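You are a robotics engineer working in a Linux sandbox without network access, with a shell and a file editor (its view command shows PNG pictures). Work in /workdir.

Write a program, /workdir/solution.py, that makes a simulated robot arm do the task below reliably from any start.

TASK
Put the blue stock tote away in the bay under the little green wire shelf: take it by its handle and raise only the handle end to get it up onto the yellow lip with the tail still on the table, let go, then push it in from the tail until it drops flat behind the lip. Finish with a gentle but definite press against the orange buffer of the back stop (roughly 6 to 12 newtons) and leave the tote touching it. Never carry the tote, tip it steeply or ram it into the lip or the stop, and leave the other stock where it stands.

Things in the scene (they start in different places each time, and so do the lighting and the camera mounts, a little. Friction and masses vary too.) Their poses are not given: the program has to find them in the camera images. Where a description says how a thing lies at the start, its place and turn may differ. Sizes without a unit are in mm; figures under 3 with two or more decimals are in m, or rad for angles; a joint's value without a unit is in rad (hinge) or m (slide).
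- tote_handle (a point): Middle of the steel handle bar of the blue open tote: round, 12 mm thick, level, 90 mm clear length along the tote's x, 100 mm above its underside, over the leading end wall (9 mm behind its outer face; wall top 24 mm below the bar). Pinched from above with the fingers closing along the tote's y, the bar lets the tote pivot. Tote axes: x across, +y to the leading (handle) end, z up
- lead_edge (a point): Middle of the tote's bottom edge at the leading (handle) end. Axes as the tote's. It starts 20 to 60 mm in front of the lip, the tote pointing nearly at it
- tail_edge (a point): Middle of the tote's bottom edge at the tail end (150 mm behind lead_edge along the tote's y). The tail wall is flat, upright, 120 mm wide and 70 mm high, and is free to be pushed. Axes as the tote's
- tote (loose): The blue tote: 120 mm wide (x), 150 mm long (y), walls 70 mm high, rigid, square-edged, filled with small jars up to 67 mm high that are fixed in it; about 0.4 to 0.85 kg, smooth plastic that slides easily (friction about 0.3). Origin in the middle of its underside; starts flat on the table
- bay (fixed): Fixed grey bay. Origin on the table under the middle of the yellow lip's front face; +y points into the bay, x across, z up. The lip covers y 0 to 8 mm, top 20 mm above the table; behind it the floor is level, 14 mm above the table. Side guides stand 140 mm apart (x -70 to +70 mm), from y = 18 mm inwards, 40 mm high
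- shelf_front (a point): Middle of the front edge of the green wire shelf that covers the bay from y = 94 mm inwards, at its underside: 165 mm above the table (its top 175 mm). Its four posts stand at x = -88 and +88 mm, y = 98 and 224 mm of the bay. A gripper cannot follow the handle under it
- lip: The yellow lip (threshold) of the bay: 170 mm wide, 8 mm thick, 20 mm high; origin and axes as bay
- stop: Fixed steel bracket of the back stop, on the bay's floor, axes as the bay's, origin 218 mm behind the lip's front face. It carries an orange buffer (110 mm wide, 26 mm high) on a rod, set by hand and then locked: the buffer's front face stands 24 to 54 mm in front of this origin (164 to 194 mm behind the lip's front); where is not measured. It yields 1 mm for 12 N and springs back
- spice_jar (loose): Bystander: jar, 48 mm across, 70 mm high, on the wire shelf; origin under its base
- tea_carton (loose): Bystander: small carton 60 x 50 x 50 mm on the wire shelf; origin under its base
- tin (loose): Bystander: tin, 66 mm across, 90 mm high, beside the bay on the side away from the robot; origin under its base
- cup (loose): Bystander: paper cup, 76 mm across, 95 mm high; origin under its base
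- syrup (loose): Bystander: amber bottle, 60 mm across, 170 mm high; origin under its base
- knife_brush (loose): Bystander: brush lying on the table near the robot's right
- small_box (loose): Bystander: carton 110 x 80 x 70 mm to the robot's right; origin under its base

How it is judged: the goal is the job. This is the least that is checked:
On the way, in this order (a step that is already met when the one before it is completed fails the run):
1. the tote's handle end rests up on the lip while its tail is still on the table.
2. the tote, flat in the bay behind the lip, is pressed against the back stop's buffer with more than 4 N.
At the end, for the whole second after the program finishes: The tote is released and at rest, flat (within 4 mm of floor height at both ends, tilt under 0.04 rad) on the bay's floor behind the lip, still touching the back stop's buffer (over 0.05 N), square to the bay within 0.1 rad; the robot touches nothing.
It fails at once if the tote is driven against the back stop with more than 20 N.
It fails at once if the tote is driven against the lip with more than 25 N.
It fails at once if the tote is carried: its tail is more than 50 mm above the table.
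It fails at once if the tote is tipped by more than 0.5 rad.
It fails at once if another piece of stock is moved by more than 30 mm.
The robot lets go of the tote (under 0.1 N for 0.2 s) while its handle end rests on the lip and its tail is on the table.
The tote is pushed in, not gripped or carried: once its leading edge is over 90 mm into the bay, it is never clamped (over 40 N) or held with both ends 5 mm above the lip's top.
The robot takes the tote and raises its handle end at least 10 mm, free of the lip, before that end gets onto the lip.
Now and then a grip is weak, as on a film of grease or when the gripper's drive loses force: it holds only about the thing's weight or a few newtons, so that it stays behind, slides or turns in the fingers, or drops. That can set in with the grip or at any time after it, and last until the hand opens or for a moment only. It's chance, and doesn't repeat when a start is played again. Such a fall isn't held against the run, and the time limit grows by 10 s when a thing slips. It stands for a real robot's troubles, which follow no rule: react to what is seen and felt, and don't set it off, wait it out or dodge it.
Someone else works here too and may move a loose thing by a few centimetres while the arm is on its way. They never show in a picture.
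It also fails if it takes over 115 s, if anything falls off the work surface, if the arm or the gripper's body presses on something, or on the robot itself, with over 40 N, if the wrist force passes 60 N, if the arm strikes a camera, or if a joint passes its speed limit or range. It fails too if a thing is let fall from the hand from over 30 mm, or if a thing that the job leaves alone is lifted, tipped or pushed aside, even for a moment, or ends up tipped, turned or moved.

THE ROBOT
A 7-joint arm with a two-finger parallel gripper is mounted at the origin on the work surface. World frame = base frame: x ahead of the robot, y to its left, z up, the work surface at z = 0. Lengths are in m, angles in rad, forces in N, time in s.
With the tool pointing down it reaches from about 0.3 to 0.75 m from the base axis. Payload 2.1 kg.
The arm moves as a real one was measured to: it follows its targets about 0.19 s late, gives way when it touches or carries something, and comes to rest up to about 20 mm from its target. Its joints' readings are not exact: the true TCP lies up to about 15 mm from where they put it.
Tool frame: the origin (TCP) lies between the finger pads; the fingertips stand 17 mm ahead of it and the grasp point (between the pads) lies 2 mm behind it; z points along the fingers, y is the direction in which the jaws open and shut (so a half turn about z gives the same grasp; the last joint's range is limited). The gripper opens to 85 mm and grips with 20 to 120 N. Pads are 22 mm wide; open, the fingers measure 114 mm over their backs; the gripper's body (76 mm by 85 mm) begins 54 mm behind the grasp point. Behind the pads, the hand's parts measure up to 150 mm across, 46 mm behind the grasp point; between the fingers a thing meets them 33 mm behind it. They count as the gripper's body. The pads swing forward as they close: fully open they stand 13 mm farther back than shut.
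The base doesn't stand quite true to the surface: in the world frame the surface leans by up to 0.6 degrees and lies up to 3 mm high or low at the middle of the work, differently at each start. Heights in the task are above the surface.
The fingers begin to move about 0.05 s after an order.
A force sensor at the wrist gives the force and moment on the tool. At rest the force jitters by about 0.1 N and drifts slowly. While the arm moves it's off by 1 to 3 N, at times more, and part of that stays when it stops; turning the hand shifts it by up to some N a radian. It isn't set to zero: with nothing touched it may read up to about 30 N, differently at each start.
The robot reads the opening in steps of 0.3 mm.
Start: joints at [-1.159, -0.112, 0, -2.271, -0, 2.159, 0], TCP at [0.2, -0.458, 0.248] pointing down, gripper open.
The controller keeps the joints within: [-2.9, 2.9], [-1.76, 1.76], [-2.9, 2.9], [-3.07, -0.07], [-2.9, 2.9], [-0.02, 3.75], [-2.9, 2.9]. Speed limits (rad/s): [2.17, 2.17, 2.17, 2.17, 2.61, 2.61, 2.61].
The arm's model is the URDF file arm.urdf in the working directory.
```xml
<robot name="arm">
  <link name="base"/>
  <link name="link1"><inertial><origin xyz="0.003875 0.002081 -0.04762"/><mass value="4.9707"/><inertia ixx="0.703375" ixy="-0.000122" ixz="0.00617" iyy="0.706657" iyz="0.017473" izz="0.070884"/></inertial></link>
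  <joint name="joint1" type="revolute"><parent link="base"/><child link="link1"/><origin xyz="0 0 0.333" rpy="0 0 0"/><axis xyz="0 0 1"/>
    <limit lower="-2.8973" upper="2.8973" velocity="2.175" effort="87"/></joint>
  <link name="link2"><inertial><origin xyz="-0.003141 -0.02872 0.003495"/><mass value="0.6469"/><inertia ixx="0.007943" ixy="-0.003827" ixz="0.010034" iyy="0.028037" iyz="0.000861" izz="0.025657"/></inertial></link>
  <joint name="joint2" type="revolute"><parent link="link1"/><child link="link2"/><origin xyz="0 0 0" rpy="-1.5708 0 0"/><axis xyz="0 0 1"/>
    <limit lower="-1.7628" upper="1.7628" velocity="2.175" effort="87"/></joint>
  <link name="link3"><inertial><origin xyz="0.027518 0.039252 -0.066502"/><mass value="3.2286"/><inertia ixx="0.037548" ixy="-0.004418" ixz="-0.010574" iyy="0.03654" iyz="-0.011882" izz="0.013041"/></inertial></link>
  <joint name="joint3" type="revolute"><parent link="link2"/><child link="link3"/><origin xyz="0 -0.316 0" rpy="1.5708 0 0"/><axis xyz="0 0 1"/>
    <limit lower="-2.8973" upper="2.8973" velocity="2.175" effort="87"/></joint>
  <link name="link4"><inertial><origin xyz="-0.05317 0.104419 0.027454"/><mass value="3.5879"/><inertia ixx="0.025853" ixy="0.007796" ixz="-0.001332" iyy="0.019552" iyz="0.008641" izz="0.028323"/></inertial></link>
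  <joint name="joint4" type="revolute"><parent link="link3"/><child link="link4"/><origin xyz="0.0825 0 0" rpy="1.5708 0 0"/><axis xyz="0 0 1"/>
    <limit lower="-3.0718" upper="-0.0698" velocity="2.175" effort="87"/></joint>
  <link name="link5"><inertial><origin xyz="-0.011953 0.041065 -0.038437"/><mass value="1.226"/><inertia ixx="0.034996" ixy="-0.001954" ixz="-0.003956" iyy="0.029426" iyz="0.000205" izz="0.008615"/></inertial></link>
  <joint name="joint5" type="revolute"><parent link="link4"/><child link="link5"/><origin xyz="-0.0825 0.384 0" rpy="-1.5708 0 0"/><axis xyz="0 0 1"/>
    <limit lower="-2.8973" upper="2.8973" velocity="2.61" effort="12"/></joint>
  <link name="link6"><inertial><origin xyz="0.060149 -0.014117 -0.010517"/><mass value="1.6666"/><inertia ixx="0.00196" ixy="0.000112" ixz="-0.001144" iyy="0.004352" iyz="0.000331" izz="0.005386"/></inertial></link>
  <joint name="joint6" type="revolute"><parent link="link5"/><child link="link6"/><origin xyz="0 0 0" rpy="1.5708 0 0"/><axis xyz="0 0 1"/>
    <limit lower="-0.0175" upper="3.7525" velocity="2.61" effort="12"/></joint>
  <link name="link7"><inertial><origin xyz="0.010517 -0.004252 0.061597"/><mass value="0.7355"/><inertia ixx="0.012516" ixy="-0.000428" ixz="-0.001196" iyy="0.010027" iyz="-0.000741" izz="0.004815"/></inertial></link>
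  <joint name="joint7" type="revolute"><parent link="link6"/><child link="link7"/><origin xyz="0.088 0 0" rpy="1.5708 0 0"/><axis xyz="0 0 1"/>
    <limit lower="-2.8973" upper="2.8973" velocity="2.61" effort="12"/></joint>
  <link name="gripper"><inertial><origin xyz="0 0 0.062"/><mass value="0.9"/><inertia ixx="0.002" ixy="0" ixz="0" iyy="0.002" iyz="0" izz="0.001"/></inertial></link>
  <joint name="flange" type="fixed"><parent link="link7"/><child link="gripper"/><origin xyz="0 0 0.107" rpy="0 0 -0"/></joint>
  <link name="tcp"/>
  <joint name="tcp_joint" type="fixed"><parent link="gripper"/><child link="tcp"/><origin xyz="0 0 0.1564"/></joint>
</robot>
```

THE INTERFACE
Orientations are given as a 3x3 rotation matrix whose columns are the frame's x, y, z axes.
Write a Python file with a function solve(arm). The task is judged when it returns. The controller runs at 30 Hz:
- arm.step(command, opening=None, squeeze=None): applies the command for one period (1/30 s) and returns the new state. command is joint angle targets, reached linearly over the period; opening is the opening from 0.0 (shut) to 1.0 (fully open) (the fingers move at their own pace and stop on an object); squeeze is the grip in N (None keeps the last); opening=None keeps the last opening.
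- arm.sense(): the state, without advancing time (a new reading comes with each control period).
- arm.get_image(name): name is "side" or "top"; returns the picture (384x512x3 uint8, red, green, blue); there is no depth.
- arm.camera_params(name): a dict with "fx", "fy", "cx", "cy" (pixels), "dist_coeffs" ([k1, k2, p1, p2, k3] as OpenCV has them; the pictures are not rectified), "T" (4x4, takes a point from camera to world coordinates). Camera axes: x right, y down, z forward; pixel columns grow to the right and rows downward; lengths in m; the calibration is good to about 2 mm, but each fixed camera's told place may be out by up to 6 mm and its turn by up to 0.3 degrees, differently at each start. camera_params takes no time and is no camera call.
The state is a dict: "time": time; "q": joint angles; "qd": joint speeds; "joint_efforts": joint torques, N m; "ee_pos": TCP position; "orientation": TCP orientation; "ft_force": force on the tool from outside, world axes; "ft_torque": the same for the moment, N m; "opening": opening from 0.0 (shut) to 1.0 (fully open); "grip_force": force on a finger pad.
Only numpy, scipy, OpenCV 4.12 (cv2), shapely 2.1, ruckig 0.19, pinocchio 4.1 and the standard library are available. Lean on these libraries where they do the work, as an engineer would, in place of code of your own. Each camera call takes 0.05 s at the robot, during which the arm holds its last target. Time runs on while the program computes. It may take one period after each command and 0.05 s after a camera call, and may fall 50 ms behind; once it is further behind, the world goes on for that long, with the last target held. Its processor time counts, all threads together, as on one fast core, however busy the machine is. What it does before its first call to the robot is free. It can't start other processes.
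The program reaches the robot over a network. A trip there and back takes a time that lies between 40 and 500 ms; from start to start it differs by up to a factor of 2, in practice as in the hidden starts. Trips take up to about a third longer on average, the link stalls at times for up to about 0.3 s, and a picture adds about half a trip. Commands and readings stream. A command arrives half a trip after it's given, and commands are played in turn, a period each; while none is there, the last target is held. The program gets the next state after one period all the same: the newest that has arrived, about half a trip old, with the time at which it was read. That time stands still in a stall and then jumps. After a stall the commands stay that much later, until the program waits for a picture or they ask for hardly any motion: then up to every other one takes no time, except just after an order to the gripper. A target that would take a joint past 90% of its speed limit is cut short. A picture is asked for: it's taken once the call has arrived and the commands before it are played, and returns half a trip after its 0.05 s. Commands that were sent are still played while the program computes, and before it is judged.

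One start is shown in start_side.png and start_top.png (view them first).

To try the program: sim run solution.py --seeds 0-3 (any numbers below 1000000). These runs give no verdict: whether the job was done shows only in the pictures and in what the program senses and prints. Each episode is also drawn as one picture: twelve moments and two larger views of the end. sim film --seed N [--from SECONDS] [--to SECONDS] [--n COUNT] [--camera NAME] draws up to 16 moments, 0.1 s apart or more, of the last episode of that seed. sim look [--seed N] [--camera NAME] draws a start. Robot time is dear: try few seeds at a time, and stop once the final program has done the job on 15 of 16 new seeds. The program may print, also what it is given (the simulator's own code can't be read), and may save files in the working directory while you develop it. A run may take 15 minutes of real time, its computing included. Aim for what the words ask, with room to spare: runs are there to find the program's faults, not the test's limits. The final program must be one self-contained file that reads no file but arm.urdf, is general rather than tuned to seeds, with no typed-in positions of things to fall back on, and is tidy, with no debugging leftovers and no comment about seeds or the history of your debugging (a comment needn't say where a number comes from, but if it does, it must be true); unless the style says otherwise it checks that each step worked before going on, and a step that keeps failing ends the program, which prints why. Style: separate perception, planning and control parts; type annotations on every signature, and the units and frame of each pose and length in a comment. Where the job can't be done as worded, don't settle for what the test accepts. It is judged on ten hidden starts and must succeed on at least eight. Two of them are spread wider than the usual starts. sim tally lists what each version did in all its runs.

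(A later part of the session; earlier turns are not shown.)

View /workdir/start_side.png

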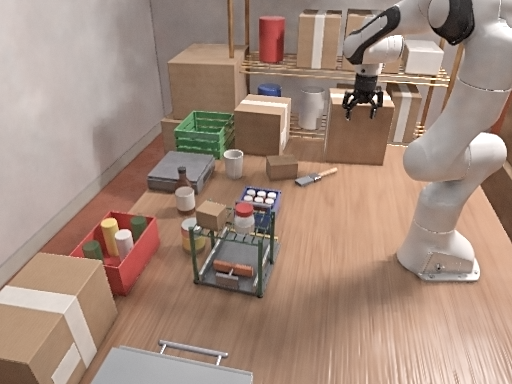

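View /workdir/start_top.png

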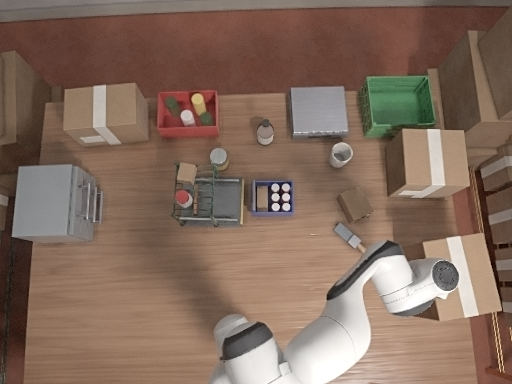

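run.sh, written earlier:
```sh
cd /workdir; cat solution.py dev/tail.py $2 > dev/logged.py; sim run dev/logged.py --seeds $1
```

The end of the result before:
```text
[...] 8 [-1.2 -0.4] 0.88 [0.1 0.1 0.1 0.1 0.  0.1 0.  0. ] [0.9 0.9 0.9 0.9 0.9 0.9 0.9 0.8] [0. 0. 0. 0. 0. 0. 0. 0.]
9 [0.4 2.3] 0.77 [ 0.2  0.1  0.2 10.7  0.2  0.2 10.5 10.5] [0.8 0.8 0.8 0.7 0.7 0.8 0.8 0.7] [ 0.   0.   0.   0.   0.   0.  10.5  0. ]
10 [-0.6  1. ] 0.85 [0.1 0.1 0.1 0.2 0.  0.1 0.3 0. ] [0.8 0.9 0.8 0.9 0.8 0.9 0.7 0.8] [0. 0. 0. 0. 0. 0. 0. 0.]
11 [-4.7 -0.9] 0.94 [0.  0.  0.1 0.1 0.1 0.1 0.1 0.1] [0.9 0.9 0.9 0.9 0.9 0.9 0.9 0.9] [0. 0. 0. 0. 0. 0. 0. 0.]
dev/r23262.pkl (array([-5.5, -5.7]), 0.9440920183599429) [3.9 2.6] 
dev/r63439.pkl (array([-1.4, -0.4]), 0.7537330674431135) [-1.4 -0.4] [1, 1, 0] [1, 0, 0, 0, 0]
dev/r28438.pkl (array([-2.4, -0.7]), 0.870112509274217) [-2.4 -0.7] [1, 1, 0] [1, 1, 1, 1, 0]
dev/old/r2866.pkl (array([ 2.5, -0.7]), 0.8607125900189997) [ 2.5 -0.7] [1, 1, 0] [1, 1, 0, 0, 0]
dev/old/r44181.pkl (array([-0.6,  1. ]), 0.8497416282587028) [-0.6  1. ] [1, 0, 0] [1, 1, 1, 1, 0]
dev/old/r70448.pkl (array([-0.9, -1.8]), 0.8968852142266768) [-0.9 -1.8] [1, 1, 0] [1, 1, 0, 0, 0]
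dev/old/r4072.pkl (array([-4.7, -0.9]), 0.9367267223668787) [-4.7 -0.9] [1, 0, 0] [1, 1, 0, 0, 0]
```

```bash
cd /workdir; python3 - <<'E'
from dev.ed import Ed
e=Ed()
e.rep("tote: Pose, reach: tuple[int, int]) -> tuple[Array, float]:\n    \"\"\"How far (px, within reach) the","tote: Pose, reluctance: float = 0.0) -> tuple[Array, float]:\n    \"\"\"How far (px) the")
e.rep("picks the right match.\n","picks the right match.\n    reluctance (1/px^2) favours the nearer of two close matches.\n")
e.cut("        return lids(shift) + 0.4","    return polish(lids",'''        rim_contrast = np.mean(sample(blue, on_rim + shift) - sample(blue, off_rim + shift))
        return float(lids(shift) + 0.4 * rim_contrast - reluctance * (shift @ shift))

    rough, _ = best_shift(fit, (15, 10), 1)
''')
e.rep("self.tote, (12, 10))","self.tote, reluctance=0.003)"); e.rep("self.tote, (16, 9))","self.tote)")
e.save()
e=Ed('dev/t3.py'); e.rep("(12,10)",".003"); e.rep(",(16,9)",""); e.rep("*np.array(out).T","np.array(out)[:,0]"); e.save()
E
python3 dev/t3.py; sim run solution.py --seeds 110
```

```text
0 [1.9 0.6] 0.82 [0.3 0.1 0.1 0.1 0.1 0.  0.1 0.2]
1 [-0.5 -1.9] 0.85 [0.  0.1 0.1 0.  0.  0.  0.  0. ]
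2 [-0.1 -0.6] 0.78 [0.  0.4 0.1 0.1 0.4 0.4 0.1 0.1]
3 [-0.5  1.1] 0.83 [0.  0.1 0.1 0.2 0.1 0.2 0.2 0.1]
4 [-2.1  0. ] 0.89 [0.2 0.1 0.2 0.1 0.1 0.1 0.1 0. ]
5 [-0.6 -0. ] 0.84 [0.  0.1 0.1 0.  0.1 0.  0.  0. ]
6 [-0.3 -0.9] 0.88 [0.  0.  0.4 0.1 0.  0.1 0.  0.2]
7 [ 1.3 -1.3] 0.94 [0.3 0.  0.1 0.1 0.1 0.1 0.1 0.2]
8 [-1.2 -0.4] 0.88 [0.1 0.1 0.  0.1 0.  0.1 0.  0. ]
9 [0.4 2.3] 0.77 [0.2 0.1 0.2 0.2 0.2 0.2 0.2 0.2]
10 [-0.6  1. ] 0.85 [0.1 0.1 0.1 0.2 0.  0.1 0.3 0. ]
11 [-4.7 -0.9] 0.94 [0.1 0.  0.1 0.  0.1 0.1 0.1 0.1]
seed 110: ran (59.59 s, 0.76 s of it while the program computed)
  peaks (forces smoothed over 0.04 s; joint_speed as a share of its limit): {'wrist_N': 11.15, 'joint_speed': 0.48}
  printed:
    Tote stowed, its tail 25 mm into the bay; pressed with about 8.7 N.
seed 110 drawn, picture: /workdir/pics/film_60_110.png
1 run
```

```bash
cd /workdir; sim run solution.py --seeds 200-207 | grep -v -e drawn -e printed
```

```text
seed 200: ran (61.73 s, 0.81 s of it while the program computed)
  peaks (forces smoothed over 0.04 s; joint_speed as a share of its limit): {'wrist_N': 11.48, 'joint_speed': 0.46}
    Tote stowed, its tail 33 mm into the bay; pressed with about 8.7 N.
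seed 201: ran (76.89 s, 1.18 s of it while the program computed)
  peaks (forces smoothed over 0.04 s; joint_speed as a share of its limit): {'wrist_N': 5.34, 'joint_speed': 0.49}
    Trying again: the tote seems to have been moved.
    Trying again: the handle slipped, or the tote caught on something.
    Trying again: the tote seems to have been moved.
    Giving up: the handle slipped, or the tote caught on something.
seed 202: ran (59.32 s, 0.81 s of it while the program computed)
  peaks (forces smoothed over 0.04 s; joint_speed as a share of its limit): {'wrist_N': 10.6, 'joint_speed': 0.49}
    Tote stowed, its tail 19 mm into the bay; pressed with about 8.5 N.
seed 203: ran (62.56 s, 0.8 s of it while the program computed)
  peaks (forces smoothed over 0.04 s; joint_speed as a share of its limit): {'wrist_N': 11.8, 'joint_speed': 0.48}
    Tote stowed, its tail 25 mm into the bay; pressed with about 8.7 N.
seed 204: ran (61.5 s, 0.73 s of it while the program computed)
  peaks (forces smoothed over 0.04 s; joint_speed as a share of its limit): {'wrist_N': 11.26, 'joint_speed': 0.47}
    Tote stowed, its tail 31 mm into the bay; pressed with about 8.6 N.
seed 205: ran (61.64 s, 0.7 s of it while the program computed)
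  peaks (forces smoothed over 0.04 s; joint_speed as a share of its limit): {'wrist_N': 11.34, 'joint_speed': 0.49}
    Tote stowed, its tail 28 mm into the bay; pressed with about 8.6 N.
seed 206: ran (59.19 s, 0.78 s of it while the program computed)
  peaks (forces smoothed over 0.04 s; joint_speed as a share of its limit): {'wrist_N': 11.26, 'joint_speed': 0.46}
    Tote stowed, its tail 35 mm into the bay; pressed with about 8.6 N.
seed 207: ran (61.32 s, 0.78 s of it while the program computed)
  peaks (forces smoothed over 0.04 s; joint_speed as a share of its limit): {'wrist_N': 11.78, 'joint_speed': 0.47}
    Tote stowed, its tail 43 mm into the bay; pressed with about 8.6 N.
8 run
```

```bash
cd /workdir; bash dev/run.sh 201 | grep -v drawn; F=$(ls -t dev/r*.pkl|head -1); python3 - $F <<'E'
import sys,pickle
from solution import *
L=pickle.load(open(sys.argv[1],'rb')); k=L['chk'][1][0]; I=L['ims'][k][2]; J=I.copy(); J[blue_mask(I.astype(np.float32))]=(0,255,255)
w=whiteness(I); print(np.median(I[w>=np.percentile(w,96)],axis=0))
cv2.imwrite("dev/z.png",cv2.resize(np.hstack([I,J])[...,::-1],None,fx=1.9,fy=1.9))
E
```

View /workdir/dev/z.png

```text
seed 201: ran (77.0 s, 1.33 s of it while the program computed)
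  peaks (forces smoothed over 0.04 s; joint_speed as a share of its limit): {'wrist_N': 5.35, 'joint_speed': 0.49}
  printed:
    0.0 survey: lead [  1.4 -38.2  -0. ] yaw 0.011 off [0. 0. 0.] bay [591.5  -2.2] 0.05
    6.3 sight_hand: lead [  1.4 -38.2  -0. ] yaw 0.011 off [-4.5  6.4  5.1] bay [591.5  -2.2] 0.05
    <9,0>   outline check failed 1.0
    11.3 look_again: lead [  1.5 -38.2  -0. ] yaw 0.011 off [-4.5  6.4  5.1] bay [591.5  -2.2] 0.05
    Trying again: the tote seems to have been moved.
    22.1 centre_on_bar: lead [  1.5 -38.2  -0. ] yaw 0.011 off [-4.5  6.4  5.1] bay [591.5  -2.2] 0.05
    <19,0>   outline check failed 2.5
    39.1 look_again: lead [  2.6 -37.1   0. ] yaw -0.015 off [-4.5  6.4  5.1] bay [591.5  -2.2] 0.05
    Trying again: the handle slipped, or the tote caught on something.
    <10,0>   outline check failed 1.0
    46.1 look_again: lead [  2.6 -37.1  -0. ] yaw -0.015 off [-4.5  6.4  5.1] bay [591.5  -2.2] 0.05
    Trying again: the tote seems to have been moved.
    56.9 centre_on_bar: lead [  2.6 -37.1  -0. ] yaw -0.015 off [-4.5  6.4  5.1] bay [591.5  -2.2] 0.05
    <19,0>   outline check failed 2.5
    74.3 look_again: lead [  2.5 -36.   -0. ] yaw -0.034 off [-4.5  6.4  5.1] bay [591.5  -2.2] 0.05
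    Giving up: the handle slipped, or the tote caught on something.
    dev/r48795.pkl
1 run
[192. 218. 229.]
```

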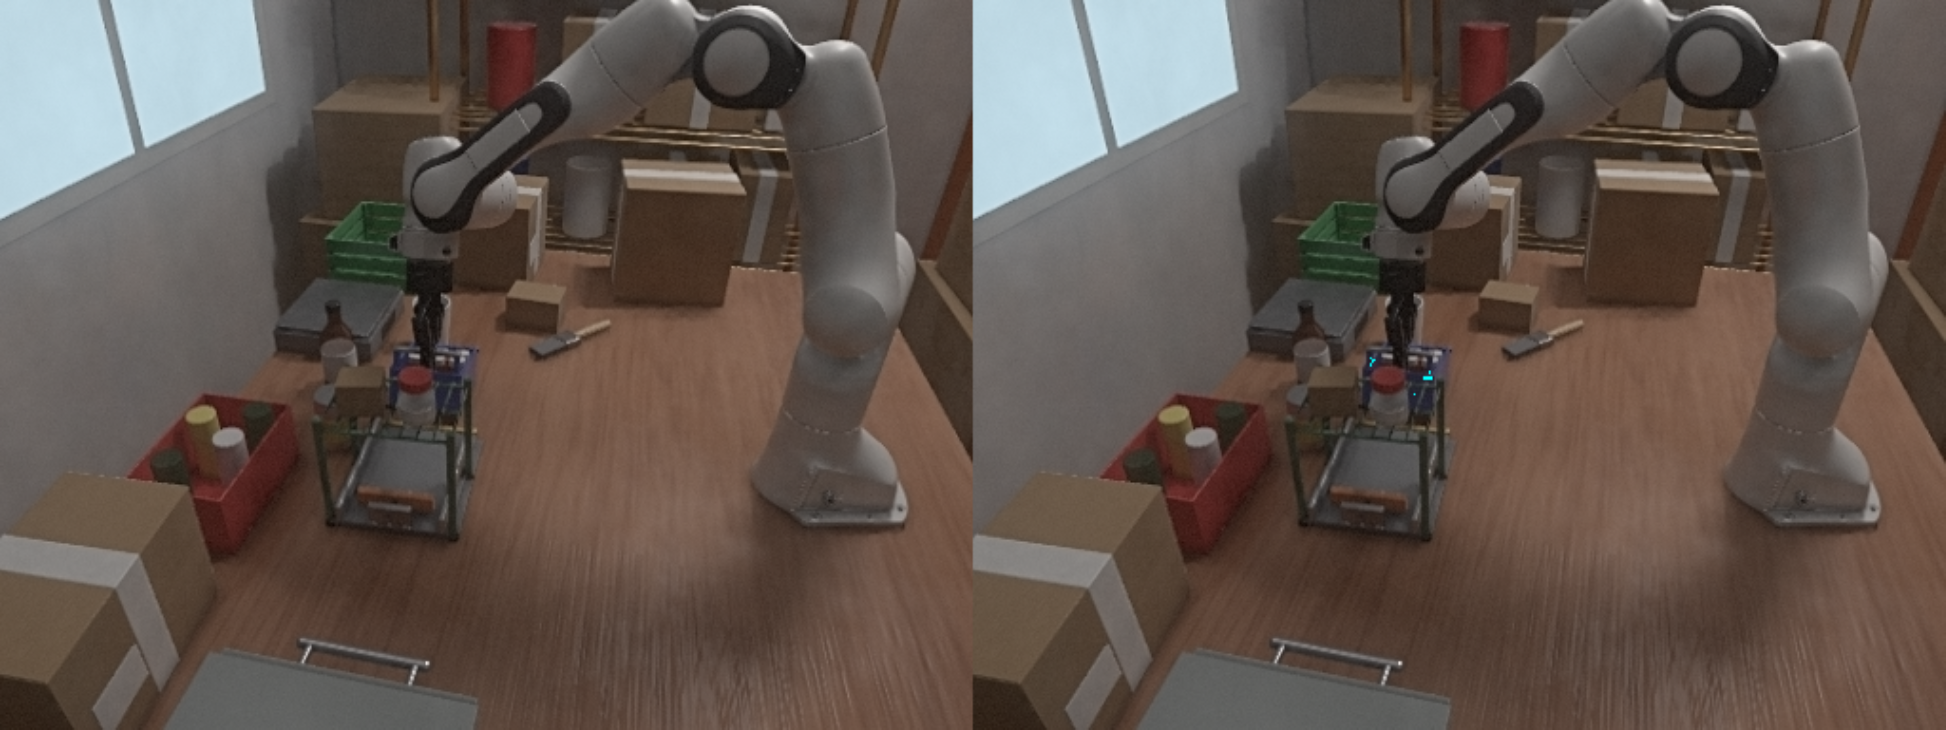

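```bash
cd /workdir; python3 - <<'E'
from dev.ed import Ed
e=Ed()
e.cut('    """The picture with the tint',"    return image * tint.mean()",'''    """The picture with the tint of the brighter grey things around the work taken out."""
    rows, columns = image.shape[:2]
    colours = image[rows // 3:, columns // 4:-columns // 4].reshape(-1, 3) + 1
    greyness = colours.min(axis=1) / colours.max(axis=1)
    greys = colours[greyness >= min(0.8, np.percentile(greyness, 97))]
    tint = np.median(greys[whiteness(greys) >= np.median(whiteness(greys))], axis=0)
''')
e.rep("within > 40 and stray","stray")
e.rep("Whether the blue around the tote (tail frame in the scene) keeps","Whether any blue around the tote (tail frame in the scene) keeps")
e.save()
E
python3 dev/t3.py;  python3 - <<'E'
import glob,pickle
from solution import *
np.set_printoptions(precision=2,suppress=True,linewidth=200)
D=[]
for fn in glob.glob('dev/r*.pkl')+glob.glob('dev/old/r*.pkl'):
    L=pickle.load(open(fn,'rb')); D.append((fn,Camera(L['cp']['top']),Camera(L['cp']['side']),L['ims'][0][2],L['ims'][1][2],L))
for i in range(12):
    d=pickle.load(open(f"dev/c{i}.pkl","rb")); D.append((i,Camera(d['top_p']),Camera(d['side_p']),d['top'],d['side'],{}))
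for fn,top,side,ti,si,L in D:
    ti,si=ti.astype(np.float32),si.astype(np.float32); t=tote_under(find_lids(ti,top),top); side.shift,sc=tote_shift(si,side,t,.003)
    print(fn,*[white_balanced(I).sum((0,1))/I.sum((0,1)) for I in(ti,si)],blue_mask(ti).sum(),blue_mask(si)[150:].sum(),side.shift,round(sc,2),tote_is_at(si,side,t,1.),[int(tote_is_at(L['ims'][k][2].astype(np.float32),side,Pose(T),s)) for k,T,s,_ in L.get('chk',[]) if T[2,3]<.01])
E
sim run solution.py --seeds 201
```

```text
0 [1.9 0.6] 0.82 [0.2 0.1 0.1 0.1 0.1 0.  0.1 0.2]
1 [-0.5 -1.8] 0.82 [0.1 0.1 0.1 0.  0.  0.  0.  0. ]
2 [-0.1 -0.6] 0.78 [0.1 0.4 0.1 0.1 0.5 0.4 0.1 0.1]
3 [-0.5  1.1] 0.83 [0.1 0.1 0.1 0.2 0.1 0.2 0.3 0. ]
4 [-2.1  0. ] 0.89 [0.1 0.1 0.2 0.1 0.1 0.1 0.1 0. ]
5 [-0.6 -0. ] 0.84 [0.  0.1 0.1 0.  0.1 0.  0.  0. ]
6 [-0.3 -0.9] 0.88 [0.  0.  0.4 0.1 0.  0.1 0.  0.2]
7 [ 1.3 -1.4] 0.95 [0.3 0.  0.1 0.1 0.1 0.1 0.1 0.1]
8 [-1.2 -0.4] 0.88 [0.1 0.1 0.1 0.1 0.  0.1 0.1 0. ]
9 [0.4 2.3] 0.77 [0.2 0.1 0.2 0.2 0.2 0.1 0.2 0.2]
10 [-0.6  1. ] 0.85 [0.1 0.1 0.1 0.2 0.  0.1 0.3 0. ]
11 [-4.7 -0.9] 0.94 [0.1 0.  0.1 0.  0.1 0.1 0.1 0.1]
dev/r48795.pkl [0.98 1.01 1.01] [0.99 0.99 1.01] 434 116 [-1.6   0.33] 0.92 True [1, 1, 1, 1]
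dev/r23262.pkl [0.99 1.01 1.01] [0.97 1.   1.02] 515 407 [-5.45 -5.73] 0.94 True []
dev/r63439.pkl [0.98 1.   1.01] [1.02 1.   0.99] 583 305 [-1.38 -0.35] 0.77 True [1, 1, 1, 1, 1]
dev/r28438.pkl [0.98 1.01 1.01] [0.96 1.02 1.03] 391 198 [-2.41 -0.7 ] 0.87 True [1, 1, 1, 1, 1]
dev/old/r2866.pkl [0.99 1.01 1.01] [1. 1. 1.] 360 732 [ 2.45 -0.72] 0.86 True [1, 1, 1, 1, 1, 1, 1, 1, 1]
dev/old/r44181.pkl [0.98 1.01 1.01] [0.99 1.01 1.  ] 428 382 [-0.59  1.02] 0.85 True [1, 1, 1, 1, 1, 1, 1, 1, 1, 1, 1]
dev/old/r70448.pkl [0.99 1.   1.01] [0.95 1.01 1.04] 440 694 [-0.91 -1.84] 0.9 True [1, 1, 1, 1, 1, 1, 1, 1, 1]
dev/old/r4072.pkl [0.98 1.   1.02] [1.01 1.   0.99] 491 638 [-4.71 -0.95] 0.94 True [1, 1, 1, 1, 1, 1, 1, 1, 1]
0 [0.98 1.01 1.02] [1.   1.01 0.99] 525 874 [1.91 0.55] 0.82 True []
1 [0.98 1.   1.02] [1.01 1.02 0.97] 520 274 [-0.53 -1.84] 0.82 True []
2 [0.99 1.   1.01] [1.01 1.01 0.99] 369 326 [-0.06 -0.61] 0.78 True []
3 [0.98 1.01 1.  ] [1. 1. 1.] 416 931 [-0.55  1.09] 0.83 True []
4 [0.98 1.01 1.01] [0.97 1.01 1.02] 395 644 [-2.08  0.04] 0.89 True []
5 [0.99 1.01 1.01] [1.01 1.02 0.98] 567 1020 [-0.63 -0.04] 0.84 True []
6 [0.98 1.   1.01] [0.99 1.01 1.01] 218 202 [-0.31 -0.94] 0.88 True []
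7 [0.98 1.01 1.01] [0.98 1.02 1.  ] 417 174 [ 1.27 -1.35] 0.95 True []
8 [0.99 1.01 1.  ] [1.01 1.   0.99] 502 550 [-1.24 -0.4 ] 0.88 True []
9 [0.97 1.01 1.02] [1.   1.01 0.99] 322 162 [0.4  2.33] 0.77 True []
10 [0.98 1.01 1.01] [0.99 1.01 1.  ] 428 382 [-0.59  1.02] 0.85 True []
11 [0.98 1.   1.02] [1.01 1.   0.99] 491 638 [-4.71 -0.95] 0.94 True []
seed 201: ran (65.39 s, 0.74 s of it while the program computed)
  peaks (forces smoothed over 0.04 s; joint_speed as a share of its limit): {'wrist_N': 10.35, 'joint_speed': 0.49}
  printed:
    Tote stowed, its tail 41 mm into the bay; pressed with about 8.7 N.
seed 201 drawn, picture: /workdir/pics/film_70_201.png
1 run
```

```bash
cd /workdir; sim run solution.py --seeds 300-307 | grep -v -e drawn -e printed
```

```text
seed 300: ran (63.63 s, 0.71 s of it while the program computed)
  peaks (forces smoothed over 0.04 s; joint_speed as a share of its limit): {'wrist_N': 11.55, 'joint_speed': 0.49}
    Tote stowed, its tail 48 mm into the bay; pressed with about 8.7 N.
seed 301: ran (63.75 s, 0.75 s of it while the program computed)
  peaks (forces smoothed over 0.04 s; joint_speed as a share of its limit): {'wrist_N': 11.88, 'joint_speed': 0.47}
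    Tote stowed, its tail 41 mm into the bay; pressed with about 8.8 N.
seed 302: ran (61.57 s, 0.75 s of it while the program computed)
  peaks (forces smoothed over 0.04 s; joint_speed as a share of its limit): {'wrist_N': 11.99, 'joint_speed': 0.46}
    Tote stowed, its tail 19 mm into the bay; pressed with about 8.9 N.
seed 303: ran (60.96 s, 0.71 s of it while the program computed)
  peaks (forces smoothed over 0.04 s; joint_speed as a share of its limit): {'wrist_N': 10.95, 'joint_speed': 0.49}
    Tote stowed, its tail 19 mm into the bay; pressed with about 8.7 N.
seed 304: ran (65.78 s, 1.03 s of it while the program computed)
  peaks (forces smoothed over 0.04 s; joint_speed as a share of its limit): {'wrist_N': 11.96, 'joint_speed': 0.47}
    Trying again: the tote is not to be seen in the top picture.
    Trying again: the fingers met something on the way to the tail.
    Tote stowed, its tail 37 mm into the bay; pressed with about 8.6 N.
seed 305: ran (64.32 s, 0.7 s of it while the program computed)
  peaks (forces smoothed over 0.04 s; joint_speed as a share of its limit): {'wrist_N': 10.18, 'joint_speed': 0.5}
    Tote stowed, its tail 39 mm into the bay; pressed with about 8.8 N.
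seed 306: ran (63.63 s, 0.82 s of it while the program computed)
  peaks (forces smoothed over 0.04 s; joint_speed as a share of its limit): {'wrist_N': 9.86, 'joint_speed': 0.48}
    Tote stowed, its tail 42 mm into the bay; pressed with about 8.6 N.
seed 307: ran (63.85 s, 0.75 s of it while the program computed)
  peaks (forces smoothed over 0.04 s; joint_speed as a share of its limit): {'wrist_N': 11.95, 'joint_speed': 0.48}
    Tote stowed, its tail 18 mm into the bay; pressed with about 8.7 N.
8 run
```

```bash
cd /workdir; bash dev/run.sh 304 | grep -v drawn; F=$(ls -t dev/r*.pkl|head -1); python3 dev/show.py $F 5 31 43; python3 - $F <<'E'
import sys,pickle
from solution import *
L=pickle.load(open(sys.argv[1],'rb'))
cv2.imwrite("dev/z.png",cv2.resize(np.hstack([m[2][130:290,190:370,::-1] for m in L['ims'] if m[1]=='top'][1:]),None,fx=2.7,fy=2.7))
E
sim tally | tail -3
```

View /workdir/dev/z.png

```text
seed 304: ran (64.45 s, 1.0 s of it while the program computed)
  peaks (forces smoothed over 0.04 s; joint_speed as a share of its limit): {'wrist_N': 12.66, 'joint_speed': 0.47}
  printed:
    0.0 survey: lead [ -2.1 -28.5   0. ] yaw -0.114 off [0. 0. 0.] bay [487.4  26.9] 0.06
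    5.1 sight_hand: lead [ -2.1 -28.5   0. ] yaw -0.114 off [-3.4  6.7 -0. ] bay [487.4  26.9] 0.06
    <223,0><161,0>14.1 centre_on_bar: lead [ -2.1 -28.5   0. ] yaw -0.114 off [-3.4  6.7 -0. ] bay [487.4  26.9] 0.06
    <196,0>29.9 look_again: lead [ 2.1 71.7 39.2] yaw -0.018 off [-3.4  6.7 -0. ] bay [487.4  26.9] 0.06
    35.8 look_again: lead [ 2.5 30.1 25.1] yaw -0.016 off [-3.4  6.7 -0. ] bay [487.4  26.9] 0.06
    Trying again: the fingers met something on the way to the tail.
    Tote stowed, its tail 37 mm into the bay; pressed with about 8.6 N.
    dev/r46733.pkl
1 run
31.1 [  -0.5 -211.7  188.6] e [-0.4 -9.1  6.6] [-4 -1  0] F [-0.1  0.3 -0.3] tr [0 0 0] 59.5 0
31.3 [  -0.3 -211.3  188.4] e [ -0.1 -20.1  19.8] [-3 -2  0] F [-0.1 -0.6  0.1] tr [0 0 0] 59.5 0
31.4 [   1.3 -206.1  184.0] e [  1.6 -27.8  30.7] [-3 -3  0] F [-0.8 -0.3  0.3] tr [0 1 0] 59.5 0
31.6 [   2.6 -194.3  171.4] e [  3.0 -28.9  33.3] [-2 -4  2] F [-0.6  0.5  0.3] tr [0 1 1] 59.5 0
31.8 [   2.9 -181.0  156.1] e [  3.4 -28.5  33.3] [-1 -2  3] F [ 0.3 -0.0  0.6] tr [0 1 0] 59.5 0
31.9 [   2.6 -167.4  140.2] e [  3.3 -26.8  31.5] [ 0 -1  2] F [-0.3  0.0 -0.9] tr [0 0 0] 59.5 0
32.1 [   2.1 -155.5  126.1] e [  2.8 -21.6  25.5] [0 0 2] F [ 0.0 -0.0  0.2] tr [0 0 0] 59.5 0
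32.3 [   1.7 -143.5  111.9] e [  2.5 -11.1  12.9] [-1 -1  1] F [-0.5  0.9 -1.0] tr [0 0 0] 59.5 0
32.4 [   1.1 -135.2  101.8] e [ 1.8 -2.8  3.1] [-1  0  2] F [-0.1  0.2 -1.2] tr [0 0 0] 59.5 0
32.6 [   0.6 -131.9   97.4] e [ 1.4 -0.2  0.8] [-2  0  2] F [-0.2  0.5 -0.7] tr [0 0 0] 59.5 0
32.8 [   0.9 -132.1   97.2] e [ 1.6 -2.0  5.9] [-3  0  2] F [ 0.2  0.1 -0.0] tr [0 0 0] 59.5 0
32.9 [   1.0 -132.2   96.8] e [ 1.8 -4.0 11.9] [-3 -1  1] F [-0.1 -0.3  0.2] tr [0 0 0] 59.5 0
33.1 [   0.5 -131.4   93.3] e [ 1.3 -5.1 14.7] [-3 -3  0] F [-0.1 -0.8 -0.1] tr [-1  0  0] 59.5 0
33.3 [   0.0 -129.6   87.4] e [ 0.8 -5.2 15.2] [-2 -2  0] F [-0.1 -0.0 -0.4] tr [-1  0  0] 59.5 0
33.4 [   0.5 -129.4   86.9] e [ 1.1 -5.3 16.1] [-2 -5  0] F [-2.0 -1.6  7.1] tr [-1  0  1] 59.5 4
33.6 [   0.7 -129.2   86.7] e [ 0.7 -1.3  4.3] [ 0 -8  0] F [-3.4 -2.7 11.8] tr [-1  0  1] 59.5 6
33.8 [   0.8 -129.2   86.9] e [ 0.5  0.2 -0.1] [ 0 -8  0] F [-2.1 -2.1  8.3] tr [-1  0  1] 59.5 4
-- look_again
33.9 [   0.7 -129.4   87.4] e [ 0.4 -0.0 -1.0] [-1 -6 -1] F [ 0.1 -0.5  0.6] tr [-2  1  0] 59.5 0
34.1 [  -0.0 -129.2   87.5] e [-0.3  0.2 -9.8] [-1 -1  0] F [-0.3  0.2 -0.5] tr [-2  1  0] 59.5 0
34.3 [  -0.2 -129.0   88.0] e [ -0.5   0.4 -27.0] [0 1 0] F [ 0.2  0.2 -0.8] tr [-2  1  0] 59.5 0
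34.4 [   0.3 -129.1   91.9] e [ -0.1   0.3 -43.0] [1 5 1] F [-0.1 -0.1 -0.7] tr [-2  0  0] 59.5 0
34.6 [   1.4 -129.6  106.0] e [  1.0  -0.2 -48.9] [2 7 2] F [-0.4 -0.3 -0.5] tr [-2  0  0] 59.5 0
34.8 [   2.3 -130.0  128.6] e [  2.0  -0.6 -45.5] [2 5 2] F [-0.3  0.7  0.0] tr [-1  0  0] 59.5 0
34.9 [   2.3 -129.9  150.6] e [  2.0  -0.5 -36.0] [0 3 1] F [ 0.5  0.5 -0.6] tr [-1  0  0] 59.5 0
35.1 [   2.1 -129.7  170.4] e [  1.8  -0.2 -19.5] [0 1 1] F [ 0.2 -0.0  0.0] tr [-1  0  0] 59.5 0
35.3 [   2.0 -129.5  184.5] e [ 1.8  0.5 -5.5] [-2 -1  1] F [-0.6 -0.3 -0.0] tr [0 0 0] 59.5 0
35.4 [   1.7 -129.4  189.6] e [ 1.7 10.2 -0.4] [-3 -3  0] F [-0.2  0.2 -0.1] tr [0 0 0] 59.5 0
35.6 [   1.4 -129.9  189.6] e [ 1.8 23.9 -0.4] [-3 -2  0] F [-0.1  0.8 -0.3] tr [0 0 0] 59.5 0
35.8 [   0.1 -136.7  189.6] e [ 0.7 21.5 -0.4] [-5 -2  2] F [-0.4  0.9 -0.7] tr [-1  0  0] 59.5 0
-- reach_tail
36.7 [  -1.1 -159.6  189.1] e [-0.5 -1.4 -0.9] [-1 -1 -1] F [-0.3  0.1 -0.5] tr [0 1 0] 59.5 0
36.9 [  -1.1 -159.6  189.1] e [-0.5 -1.1  0.4] [-1 -1 -1] F [-0.2  0.2 -0.4] tr [0 1 0] 59.5 0
37.0 [  -1.1 -159.5  189.1] e [-0.6  0.4  9.3] [-1 -1 -1] F [-0.3  0.1 -0.3] tr [0 1 0] 59.5 0
37.2 [  -1.1 -159.6  188.5] e [-0.7  3.2 26.2] [-1 -1 -1] F [ 0.2  0.2 -0.2] tr [0 1 0] 59.5 0
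37.4 [  -0.7 -160.7  182.5] e [-0.4  5.3 39.9] [-2 -2  0] F [-0.1 -0.1  0.7] tr [0 1 0] 59.5 0
37.5 [  -0.4 -162.1  169.8] e [-0.2  7.0 46.8] [-3 -3  0] F [-0.5  0.1 -1.1] tr [0 2 0] 59.5 0
37.7 [  -0.3 -164.4  146.9] e [-0.2  7.4 40.1] [-3 -1  0] F [-0.0  0.4 -0.2] tr [0 1 0] 59.5 0
37.9 [  -0.1 -167.1  125.0] e [-0.1  5.8 25.2] [-3  0  1] F [-0.1  0.6 -1.1] tr [0 1 0] 59.5 0
38.0 [  -0.5 -169.4  111.1] e [-0.4  3.7 12.1] [-3  1  1] F [0.3 0.5 0.2] tr [0 1 0] 59.5 0
38.2 [  -0.8 -171.9   98.2] e [-0.7  1.1 -0.4] [-2  2  1] F [-0.7  0.5 -0.5] tr [0 0 0] 59.5 0
38.4 [   0.1 -172.7   96.5] e [ 0.1 -0.6  0.8] [-3  1  1] F [-0.1  0.2 -0.4] tr [0 0 0] 59.5 0
38.5 [   0.7 -172.8   96.7] e [ 0.8 -2.4  6.7] [-3  0  1] F [-0.3  0.3 -0.3] tr [0 0 1] 59.5 0
38.7 [   1.4 -172.4   95.9] e [ 1.4 -3.9 12.2] [-4 -1  1] F [-0.2 -0.1  0.1] tr [0 0 1] 59.5 0
38.9 [   1.4 -170.9   91.4] e [ 1.5 -4.4 14.1] [-3 -2  0] F [-0.3  0.2  0.1] tr [0 0 1] 59.5 0
39.0 [   1.1 -169.0   85.0] e [ 1.1 -4.4 14.1] [-2 -2  0] F [ 0.7  0.7 -0.3] tr [-1  0  1] 59.5 0
39.2 [   0.7 -167.1   78.1] e [ 0.8 -4.4 13.5] [-1 -1  0] F [-0.3  0.5 -0.3] tr [-1  0  1] 59.5 0
39.4 [   0.5 -165.4   71.9] e [ 0.6 -4.6 13.8] [ 0 -1  0] F [-0.6 -0.3  0.1] tr [-1  0  1] 59.5 0
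39.5 [   0.4 -163.8   66.6] e [ 0.5 -4.7 14.1] [ 0 -1  0] F [-0.3  0.3 -0.1] tr [-1  0  1] 59.5 0
39.7 [   0.3 -161.6   59.7] e [ 0.4 -3.4 10.2] [ 0 -1  0] F [-0.6  0.1 -0.6] tr [-1  1  1] 59.5 0
39.9 [   0.2 -159.5   53.2] e [ 0.3 -1.5  4.2] [0 0 0] F [ 0.1  0.2 -0.2] tr [-1  1  1] 59.5 0
40.1 [   0.1 -158.4   49.3] e [ 0.2 -0.4  0.3] [0 0 0] F [ 0.0 -0.1  0.1] tr [-1  1  1] 59.5 0
40.2 [   0.1 -158.3   48.5] e [ 0.1 -0.2 -0.5] [0 0 0] F [-0.2  0.0 -0.2] tr [-1  1  1] 59.5 0
40.4 [   0.1 -158.4   48.5] e [ 0.2 -0.3 -0.5] [0 0 0] F [-0.1 -0.0 -0.1] tr [-1  1  1] 59.5 0
-- push_over_lip
40.5 [   0.1 -158.4   48.5] e [ 0.2 -0.4 -0.5] [0 0 0] F [-0.1 -0.0 -0.2] tr [-1  1  1] 59.5 0
40.7 [   0.1 -158.4   48.5] e [ 0.2 -1.5 -0.5] [0 0 0] F [-0.1  0.1 -0.2] tr [-1  1  1] 59.5 0
40.9 [   0.2 -158.3   48.5] e [ 0.2 -3.9 -0.5] [0 0 0] F [-0.2  0.0 -0.1] tr [-1  1  1] 59.5 0
41.0 [   0.4 -157.8   48.5] e [ 0.5 -6.3 -0.5] [0 0 0] F [-0.0  0.0 -0.1] tr [-1  1  1] 59.5 0
41.2 [   0.9 -156.0   48.1] e [ 0.9 -7.5 -0.9] [1 0 0] F [-0.0  0.1 -0.3] tr [-1  1  1] 59.5 0
41.4 [   1.2 -153.5   47.5] e [ 1.3 -8.1 -1.5] [1 0 0] F [ 0.1 -0.1  0.2] tr [-2  1  1] 59.5 0
41.6 [   1.4 -149.7   47.0] e [ 1.5 -7.3 -2.0] [1 0 0] F [ 0.1 -0.4 -0.2] tr [-2  1  2] 59.5 0
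41.7 [   1.4 -147.2   47.2] e [ 1.4 -7.7 -1.9] [1 0 0] F [-0.2 -0.1 -0.1] tr [-2  1  2] 59.5 0
41.9 [   1.2 -143.9   47.6] e [ 1.3 -7.5 -1.5] [1 0 0] F [-0.2 -0.4 -0.4] tr [-2  1  2] 59.5 0
42.0 [   1.1 -143.5   47.8] e [  1.2 -10.0  -1.2] [-3 -1  0] F [-0.0 -1.5 -0.8] tr [-2  1  2] 59.5 1
42.2 [   0.7 -141.7   47.9] e [  0.8 -11.3  -1.1] [-4 -2  0] F [-0.0 -1.3 -0.3] tr [-3  1  3] 59.5 1
42.4 [   0.6 -139.4   47.9] e [  0.7 -11.9  -1.1] [-4 -1 -1] F [ 0.1 -1.6 -0.5] tr [-3  1  3] 59.5 1
42.5 [   0.5 -135.5   47.9] e [  0.5 -11.0  -1.1] [-4 -1 -1] F [ 0.1 -1.6 -1.0] tr [-3  1  3] 59.5 1
42.7 [   0.3 -132.9   47.9] e [  0.4 -11.5  -1.1] [-4 -1 -1] F [-0.1 -1.4 -1.1] tr [-3  1  3] 59.5 1
42.9 [   0.2 -129.5   47.9] e [  0.2 -11.0  -1.1] [-3  0 -1] F [-0.2 -1.7 -0.8] tr [-3  1  3] 59.5 1
version 14, dev/logged.py: 1 runs, on seeds 201; peak wrist force 5 N, highest fall 0 mm, largest shift of a thing to be left alone 0 mm
version 15, solution.py as it stands: 9 runs, on seeds 201,300-307; peak wrist force 12 N, highest fall 0 mm, largest shift of a thing to be left alone 0 mm
version 16, dev/logged.py: 1 runs, on seeds 304; peak wrist force 13 N, highest fall 0 mm, largest shift of a thing to be left alone 0 mm
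```

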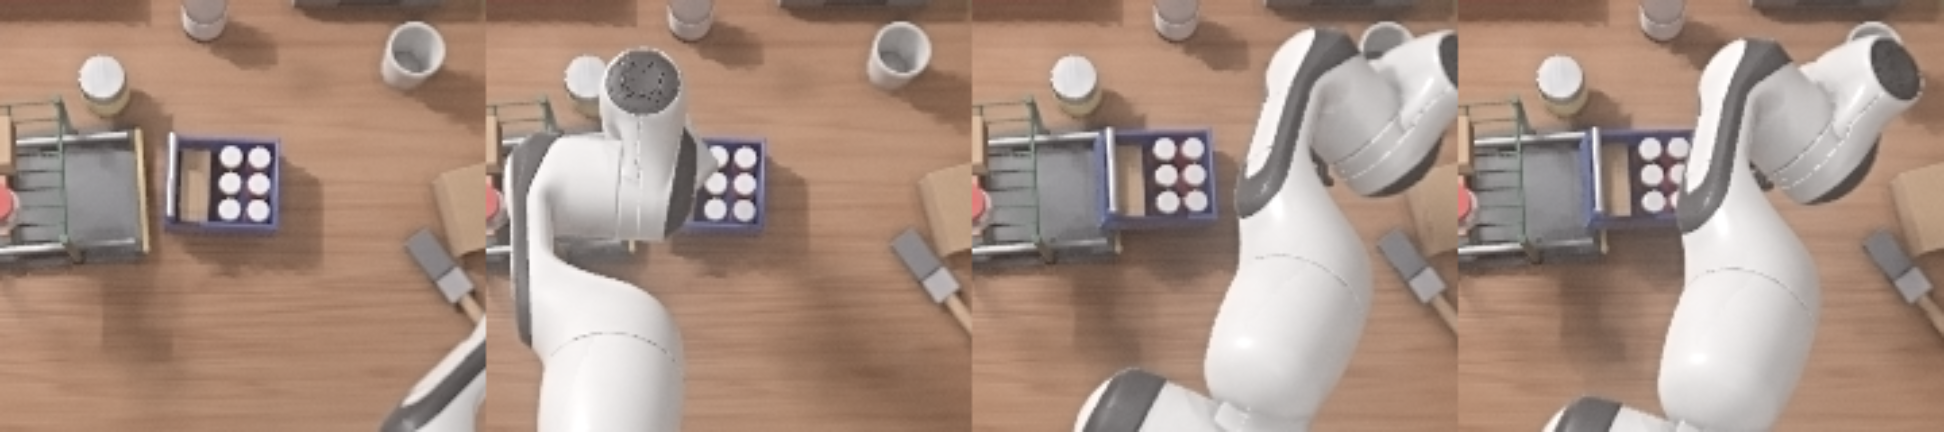

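```bash
cd /workdir; cat > dev/t4.py <<'E'
import sys,glob,pickle,time; sys.path.insert(0,'.')
import solution
from solution import *
cv2.setNumThreads(1); f=solution.find_pattern
def g(*a):
    r=f(*a); print("%.2f@%d"%(r[1],1e3*np.linalg.norm(r[0].translation-a[3])),end=' '); return r
solution.find_pattern=g
for fn in sys.argv[1:]:
    L=pickle.load(open(fn,'rb'))
    top,ims=(Camera(L['cp']['top']),[m[2] for m in L['ims'] if m[1]=='top']) if 'cp' in L else (Camera(L['top_p']),[L['top']])
    for im in ims[:1]+ims[3:]:
        t0=time.process_time()
        try: l=find_lids(im.astype(np.float32),top); print("yaw %.2f"%yaw_of(l),end=' | ')
        except StepFailed: print("refused",end=' | ')
    print("%.2fs"%(time.process_time()-t0))
E
python3 dev/t4.py dev/r46733.pkl; sed -i 's/near, 0.07, yaws)/near, 0.12, yaws)/; s/if score > 0.7:/if score > 0.87:/' solution.py; echo; python3 dev/t4.py dev/r46733.pkl dev/r*.pkl dev/old/r*.pkl dev/c?.pkl dev/c1?.pkl
```

```text
0.98@2 yaw -0.05 | 0.70@65 yaw 0.04 | 0.69@65 0.73@60 yaw 0.05 | 0.25s

0.98@2 yaw -0.05 | 0.98@104 yaw 0.04 | 0.73@103 0.73@60 refused | 0.22s
0.98@29 yaw 0.05 | 0.17s
0.98@22 yaw 0.19 | 0.98@37 yaw 0.04 | 0.17s
0.98@2 yaw -0.05 | 0.98@104 yaw 0.04 | 0.73@103 0.73@60 refused | 0.22s
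0.98@30 yaw 0.06 | 0.98@30 yaw 0.06 | 0.98@26 yaw 0.03 | 0.98@26 yaw 0.03 | 0.98@27 yaw 0.01 | 0.18s
0.98@30 yaw 0.11 | 0.98@36 yaw 0.08 | 0.17s
0.98@8 yaw -0.24 | 0.98@9 yaw -0.24 | 0.98@8 yaw -0.15 | 0.98@34 yaw -0.16 | 0.19s
0.98@27 yaw -0.32 | 0.96@28 yaw -0.32 | 0.97@26 yaw -0.26 | 0.97@30 yaw -0.27 | 0.20s
0.98@26 yaw -0.10 | 0.98@26 yaw -0.10 | 0.98@28 yaw -0.20 | 0.98@27 yaw -0.22 | 0.98@33 yaw -0.21 | 0.19s
0.98@29 yaw -0.26 | 0.98@29 yaw -0.26 | 0.96@29 yaw -0.19 | 0.97@35 yaw -0.20 | 0.18s
0.98@26 yaw -0.19 | 0.19s
0.97@28 yaw 0.21 | 0.18s
0.98@21 yaw -0.04 | 0.20s
0.98@22 yaw -0.31 | 0.18s
0.98@55 yaw -0.29 | 0.19s
0.97@24 yaw -0.24 | 0.20s
0.98@22 yaw -0.10 | 0.17s
0.97@29 yaw 0.11 | 0.17s
0.98@26 yaw -0.06 | 0.17s
0.98@9 yaw 0.24 | 0.21s
0.98@26 yaw -0.10 | 0.18s
0.98@27 yaw -0.32 | 0.16s
```

```bash
cd /workdir; sed -i 's/if score > 0.87:/if score > 0.83:/' solution.py; sim run solution.py --seeds 400-407 | grep -v -e drawn -e printed
```

```text
seed 400: ran (62.66 s, 0.79 s of it while the program computed)
  peaks (forces smoothed over 0.04 s; joint_speed as a share of its limit): {'wrist_N': 11.89, 'joint_speed': 0.48}
    Tote stowed, its tail 45 mm into the bay; pressed with about 8.7 N.
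seed 401: ran (63.78 s, 0.76 s of it while the program computed)
  peaks (forces smoothed over 0.04 s; joint_speed as a share of its limit): {'wrist_N': 10.19, 'joint_speed': 0.47}
    Tote stowed, its tail 44 mm into the bay; pressed with about 8.6 N.
seed 402: ran (61.58 s, 0.92 s of it while the program computed)
  peaks (forces smoothed over 0.04 s; joint_speed as a share of its limit): {'wrist_N': 11.42, 'joint_speed': 0.46}
    Tote stowed, its tail 28 mm into the bay; pressed with about 8.7 N.
seed 403: ran (62.52 s, 0.89 s of it while the program computed)
  peaks (forces smoothed over 0.04 s; joint_speed as a share of its limit): {'wrist_N': 11.07, 'joint_speed': 0.49}
    Tote stowed, its tail 26 mm into the bay; pressed with about 8.6 N.
seed 404: ran (62.18 s, 0.69 s of it while the program computed)
  peaks (forces smoothed over 0.04 s; joint_speed as a share of its limit): {'wrist_N': 11.18, 'joint_speed': 0.48}
    Tote stowed, its tail 31 mm into the bay; pressed with about 8.8 N.
seed 405: ran (63.8 s, 0.79 s of it while the program computed)
  peaks (forces smoothed over 0.04 s; joint_speed as a share of its limit): {'wrist_N': 10.31, 'joint_speed': 0.48}
    Tote stowed, its tail 47 mm into the bay; pressed with about 8.5 N.
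seed 406: ran (59.5 s, 0.79 s of it while the program computed)
  peaks (forces smoothed over 0.04 s; joint_speed as a share of its limit): {'wrist_N': 11.73, 'joint_speed': 0.49}
    Tote stowed, its tail 22 mm into the bay; pressed with about 8.5 N.
seed 407: ran (59.07 s, 0.88 s of it while the program computed)
  peaks (forces smoothed over 0.04 s; joint_speed as a share of its limit): {'wrist_N': 11.58, 'joint_speed': 0.47}
    Tote stowed, its tail 18 mm into the bay; pressed with about 8.7 N.
8 run
```

```bash
cd /workdir; sim run solution.py --seeds 408-415 | grep -v -e drawn -e printed; sim tally | tail -8; python3 - <<'E'
import cv2,glob,numpy as np
T=[]
for s in range(400,416):
    im=cv2.imread(glob.glob(f"pics/film_*_{s}.png")[0]); o=cv2.resize(np.hstack([im[835:985,150:320],cv2.resize(im[885:1085,770:960],(142,150),interpolation=cv2.INTER_AREA)]),None,fx=1.6,fy=1.6,interpolation=cv2.INTER_CUBIC)
    cv2.putText(o,str(s),(4,230),0,.6,(0,255,255),2); T.append(o)
cv2.imwrite("dev/z.png",np.vstack([np.hstack(T[i:i+4]) for i in range(0,16,4)]))
E
grep -n -i -E "seed|debug|pickle|open\(" solution.py
```

View /workdir/dev/z.png

```text
seed 408: ran (59.33 s, 0.78 s of it while the program computed)
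  peaks (forces smoothed over 0.04 s; joint_speed as a share of its limit): {'wrist_N': 11.7, 'joint_speed': 0.46}
    Tote stowed, its tail 16 mm into the bay; pressed with about 8.8 N.
seed 409: ran (60.22 s, 0.75 s of it while the program computed)
  peaks (forces smoothed over 0.04 s; joint_speed as a share of its limit): {'wrist_N': 9.64, 'joint_speed': 0.45}
    Tote stowed, its tail 25 mm into the bay; pressed with about 8.5 N.
seed 410: ran (60.04 s, 0.8 s of it while the program computed)
  peaks (forces smoothed over 0.04 s; joint_speed as a share of its limit): {'wrist_N': 12.38, 'joint_speed': 0.46}
    Tote stowed, its tail 17 mm into the bay; pressed with about 8.7 N.
seed 411: ran (61.82 s, 0.79 s of it while the program computed)
  peaks (forces smoothed over 0.04 s; joint_speed as a share of its limit): {'wrist_N': 11.24, 'joint_speed': 0.49}
    Tote stowed, its tail 27 mm into the bay; pressed with about 8.7 N.
seed 412: ran (62.23 s, 0.82 s of it while the program computed)
  peaks (forces smoothed over 0.04 s; joint_speed as a share of its limit): {'wrist_N': 11.4, 'joint_speed': 0.48}
    Tote stowed, its tail 24 mm into the bay; pressed with about 8.8 N.
seed 413: ran (61.65 s, 0.86 s of it while the program computed)
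  peaks (forces smoothed over 0.04 s; joint_speed as a share of its limit): {'wrist_N': 10.45, 'joint_speed': 0.49}
    Tote stowed, its tail 43 mm into the bay; pressed with about 8.7 N.
seed 414: ran (62.28 s, 0.69 s of it while the program computed)
  peaks (forces smoothed over 0.04 s; joint_speed as a share of its limit): {'wrist_N': 10.29, 'joint_speed': 0.49}
    Tote stowed, its tail 37 mm into the bay; pressed with about 8.5 N.
seed 415: ran (60.47 s, 0.83 s of it while the program computed)
  peaks (forces smoothed over 0.04 s; joint_speed as a share of its limit): {'wrist_N': 10.86, 'joint_speed': 0.48}
    Tote stowed, its tail 39 mm into the bay; pressed with about 8.8 N.
8 run
version 10, solution.py: 16 runs, on seeds 100-115; peak wrist force 12 N, highest fall 0 mm, largest shift of a thing to be left alone 0 mm
version 11, dev/logged.py: 3 runs, on seeds 110-111,114; peak wrist force 11 N, highest fall 0 mm, largest shift of a thing to be left alone 0 mm
version 12, dev/logged.py: 1 runs, on seeds 110; peak wrist force 1 N, highest fall 0 mm, largest shift of a thing to be left alone 0 mm
version 13, solution.py: 9 runs, on seeds 110,200-207; peak wrist force 12 N, highest fall 0 mm, largest shift of a thing to be left alone 0 mm
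version 14, dev/logged.py: 1 runs, on seeds 201; peak wrist force 5 N, highest fall 0 mm, largest shift of a thing to be left alone 0 mm
version 15, solution.py: 9 runs, on seeds 201,300-307; peak wrist force 12 N, highest fall 0 mm, largest shift of a thing to be left alone 0 mm
version 16, dev/logged.py: 1 runs, on seeds 304; peak wrist force 13 N, highest fall 0 mm, largest shift of a thing to be left alone 0 mm
version 17, solution.py as it stands: 16 runs, on seeds 400-415; peak wrist force 12 N, highest fall 0 mm, largest shift of a thing to be left alone 0 mm
```

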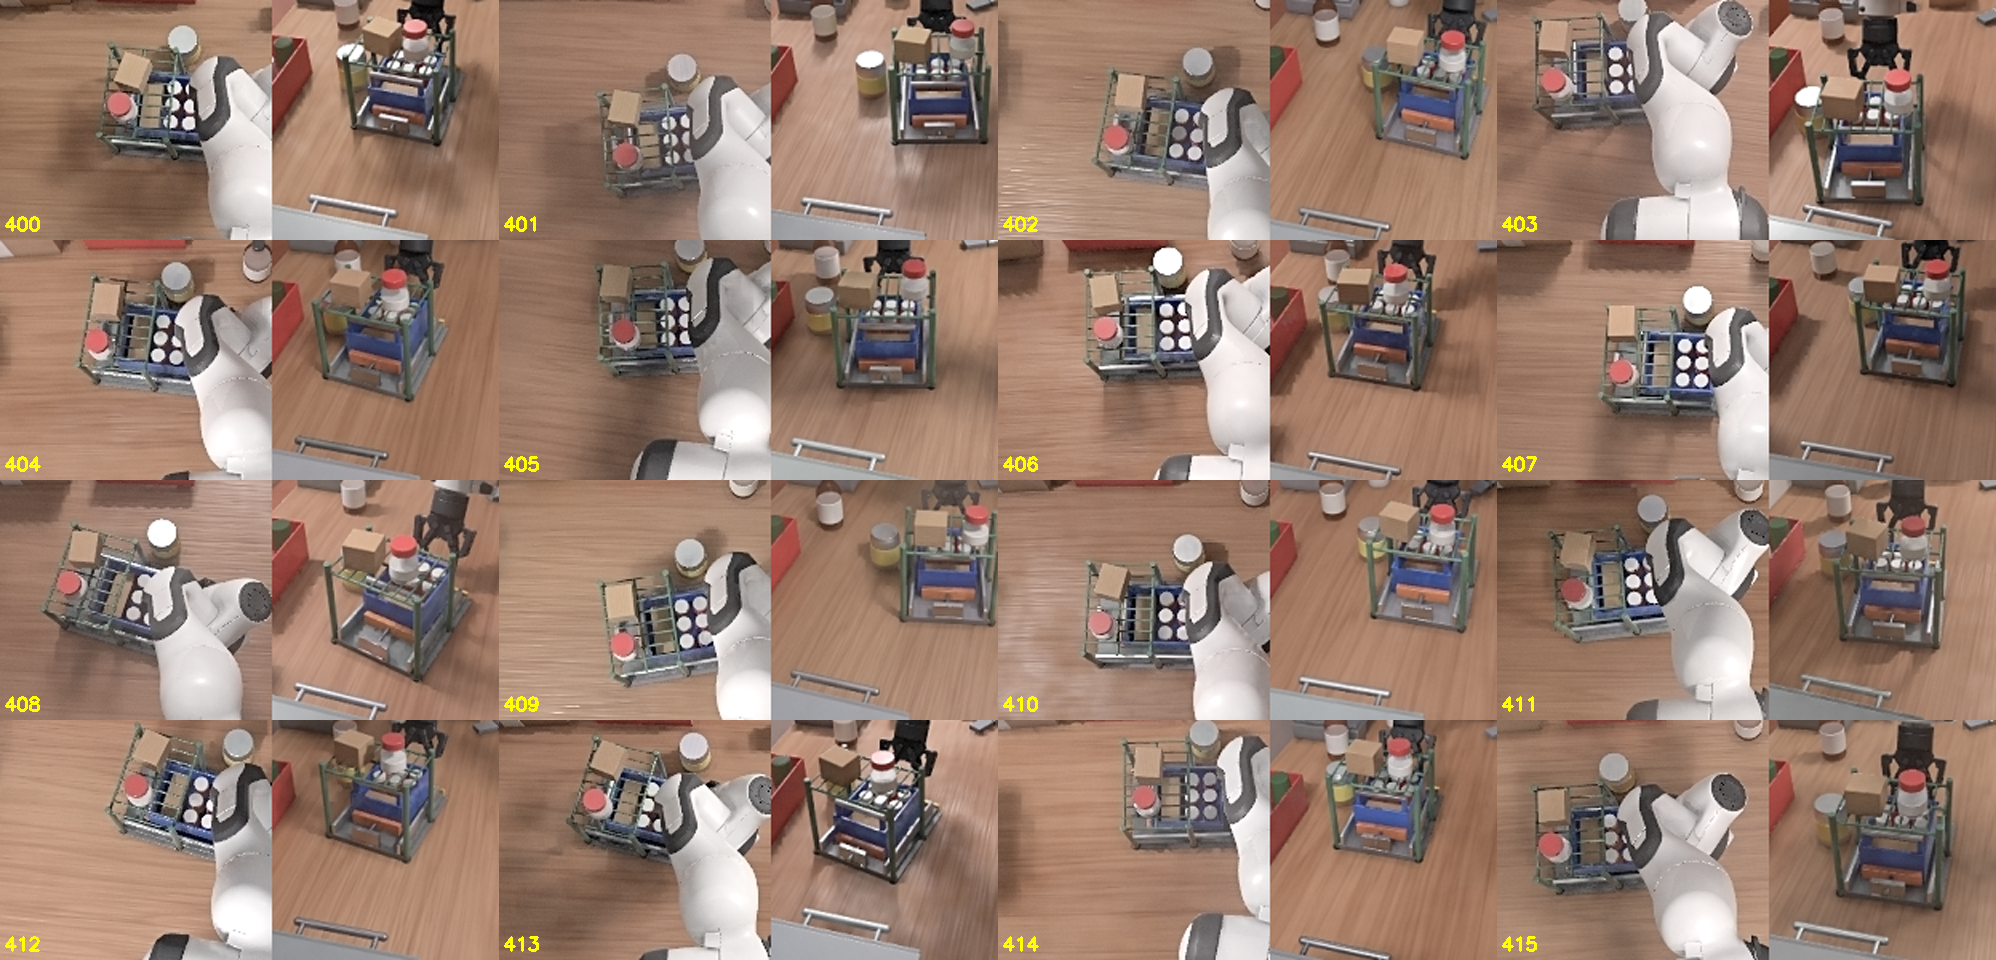

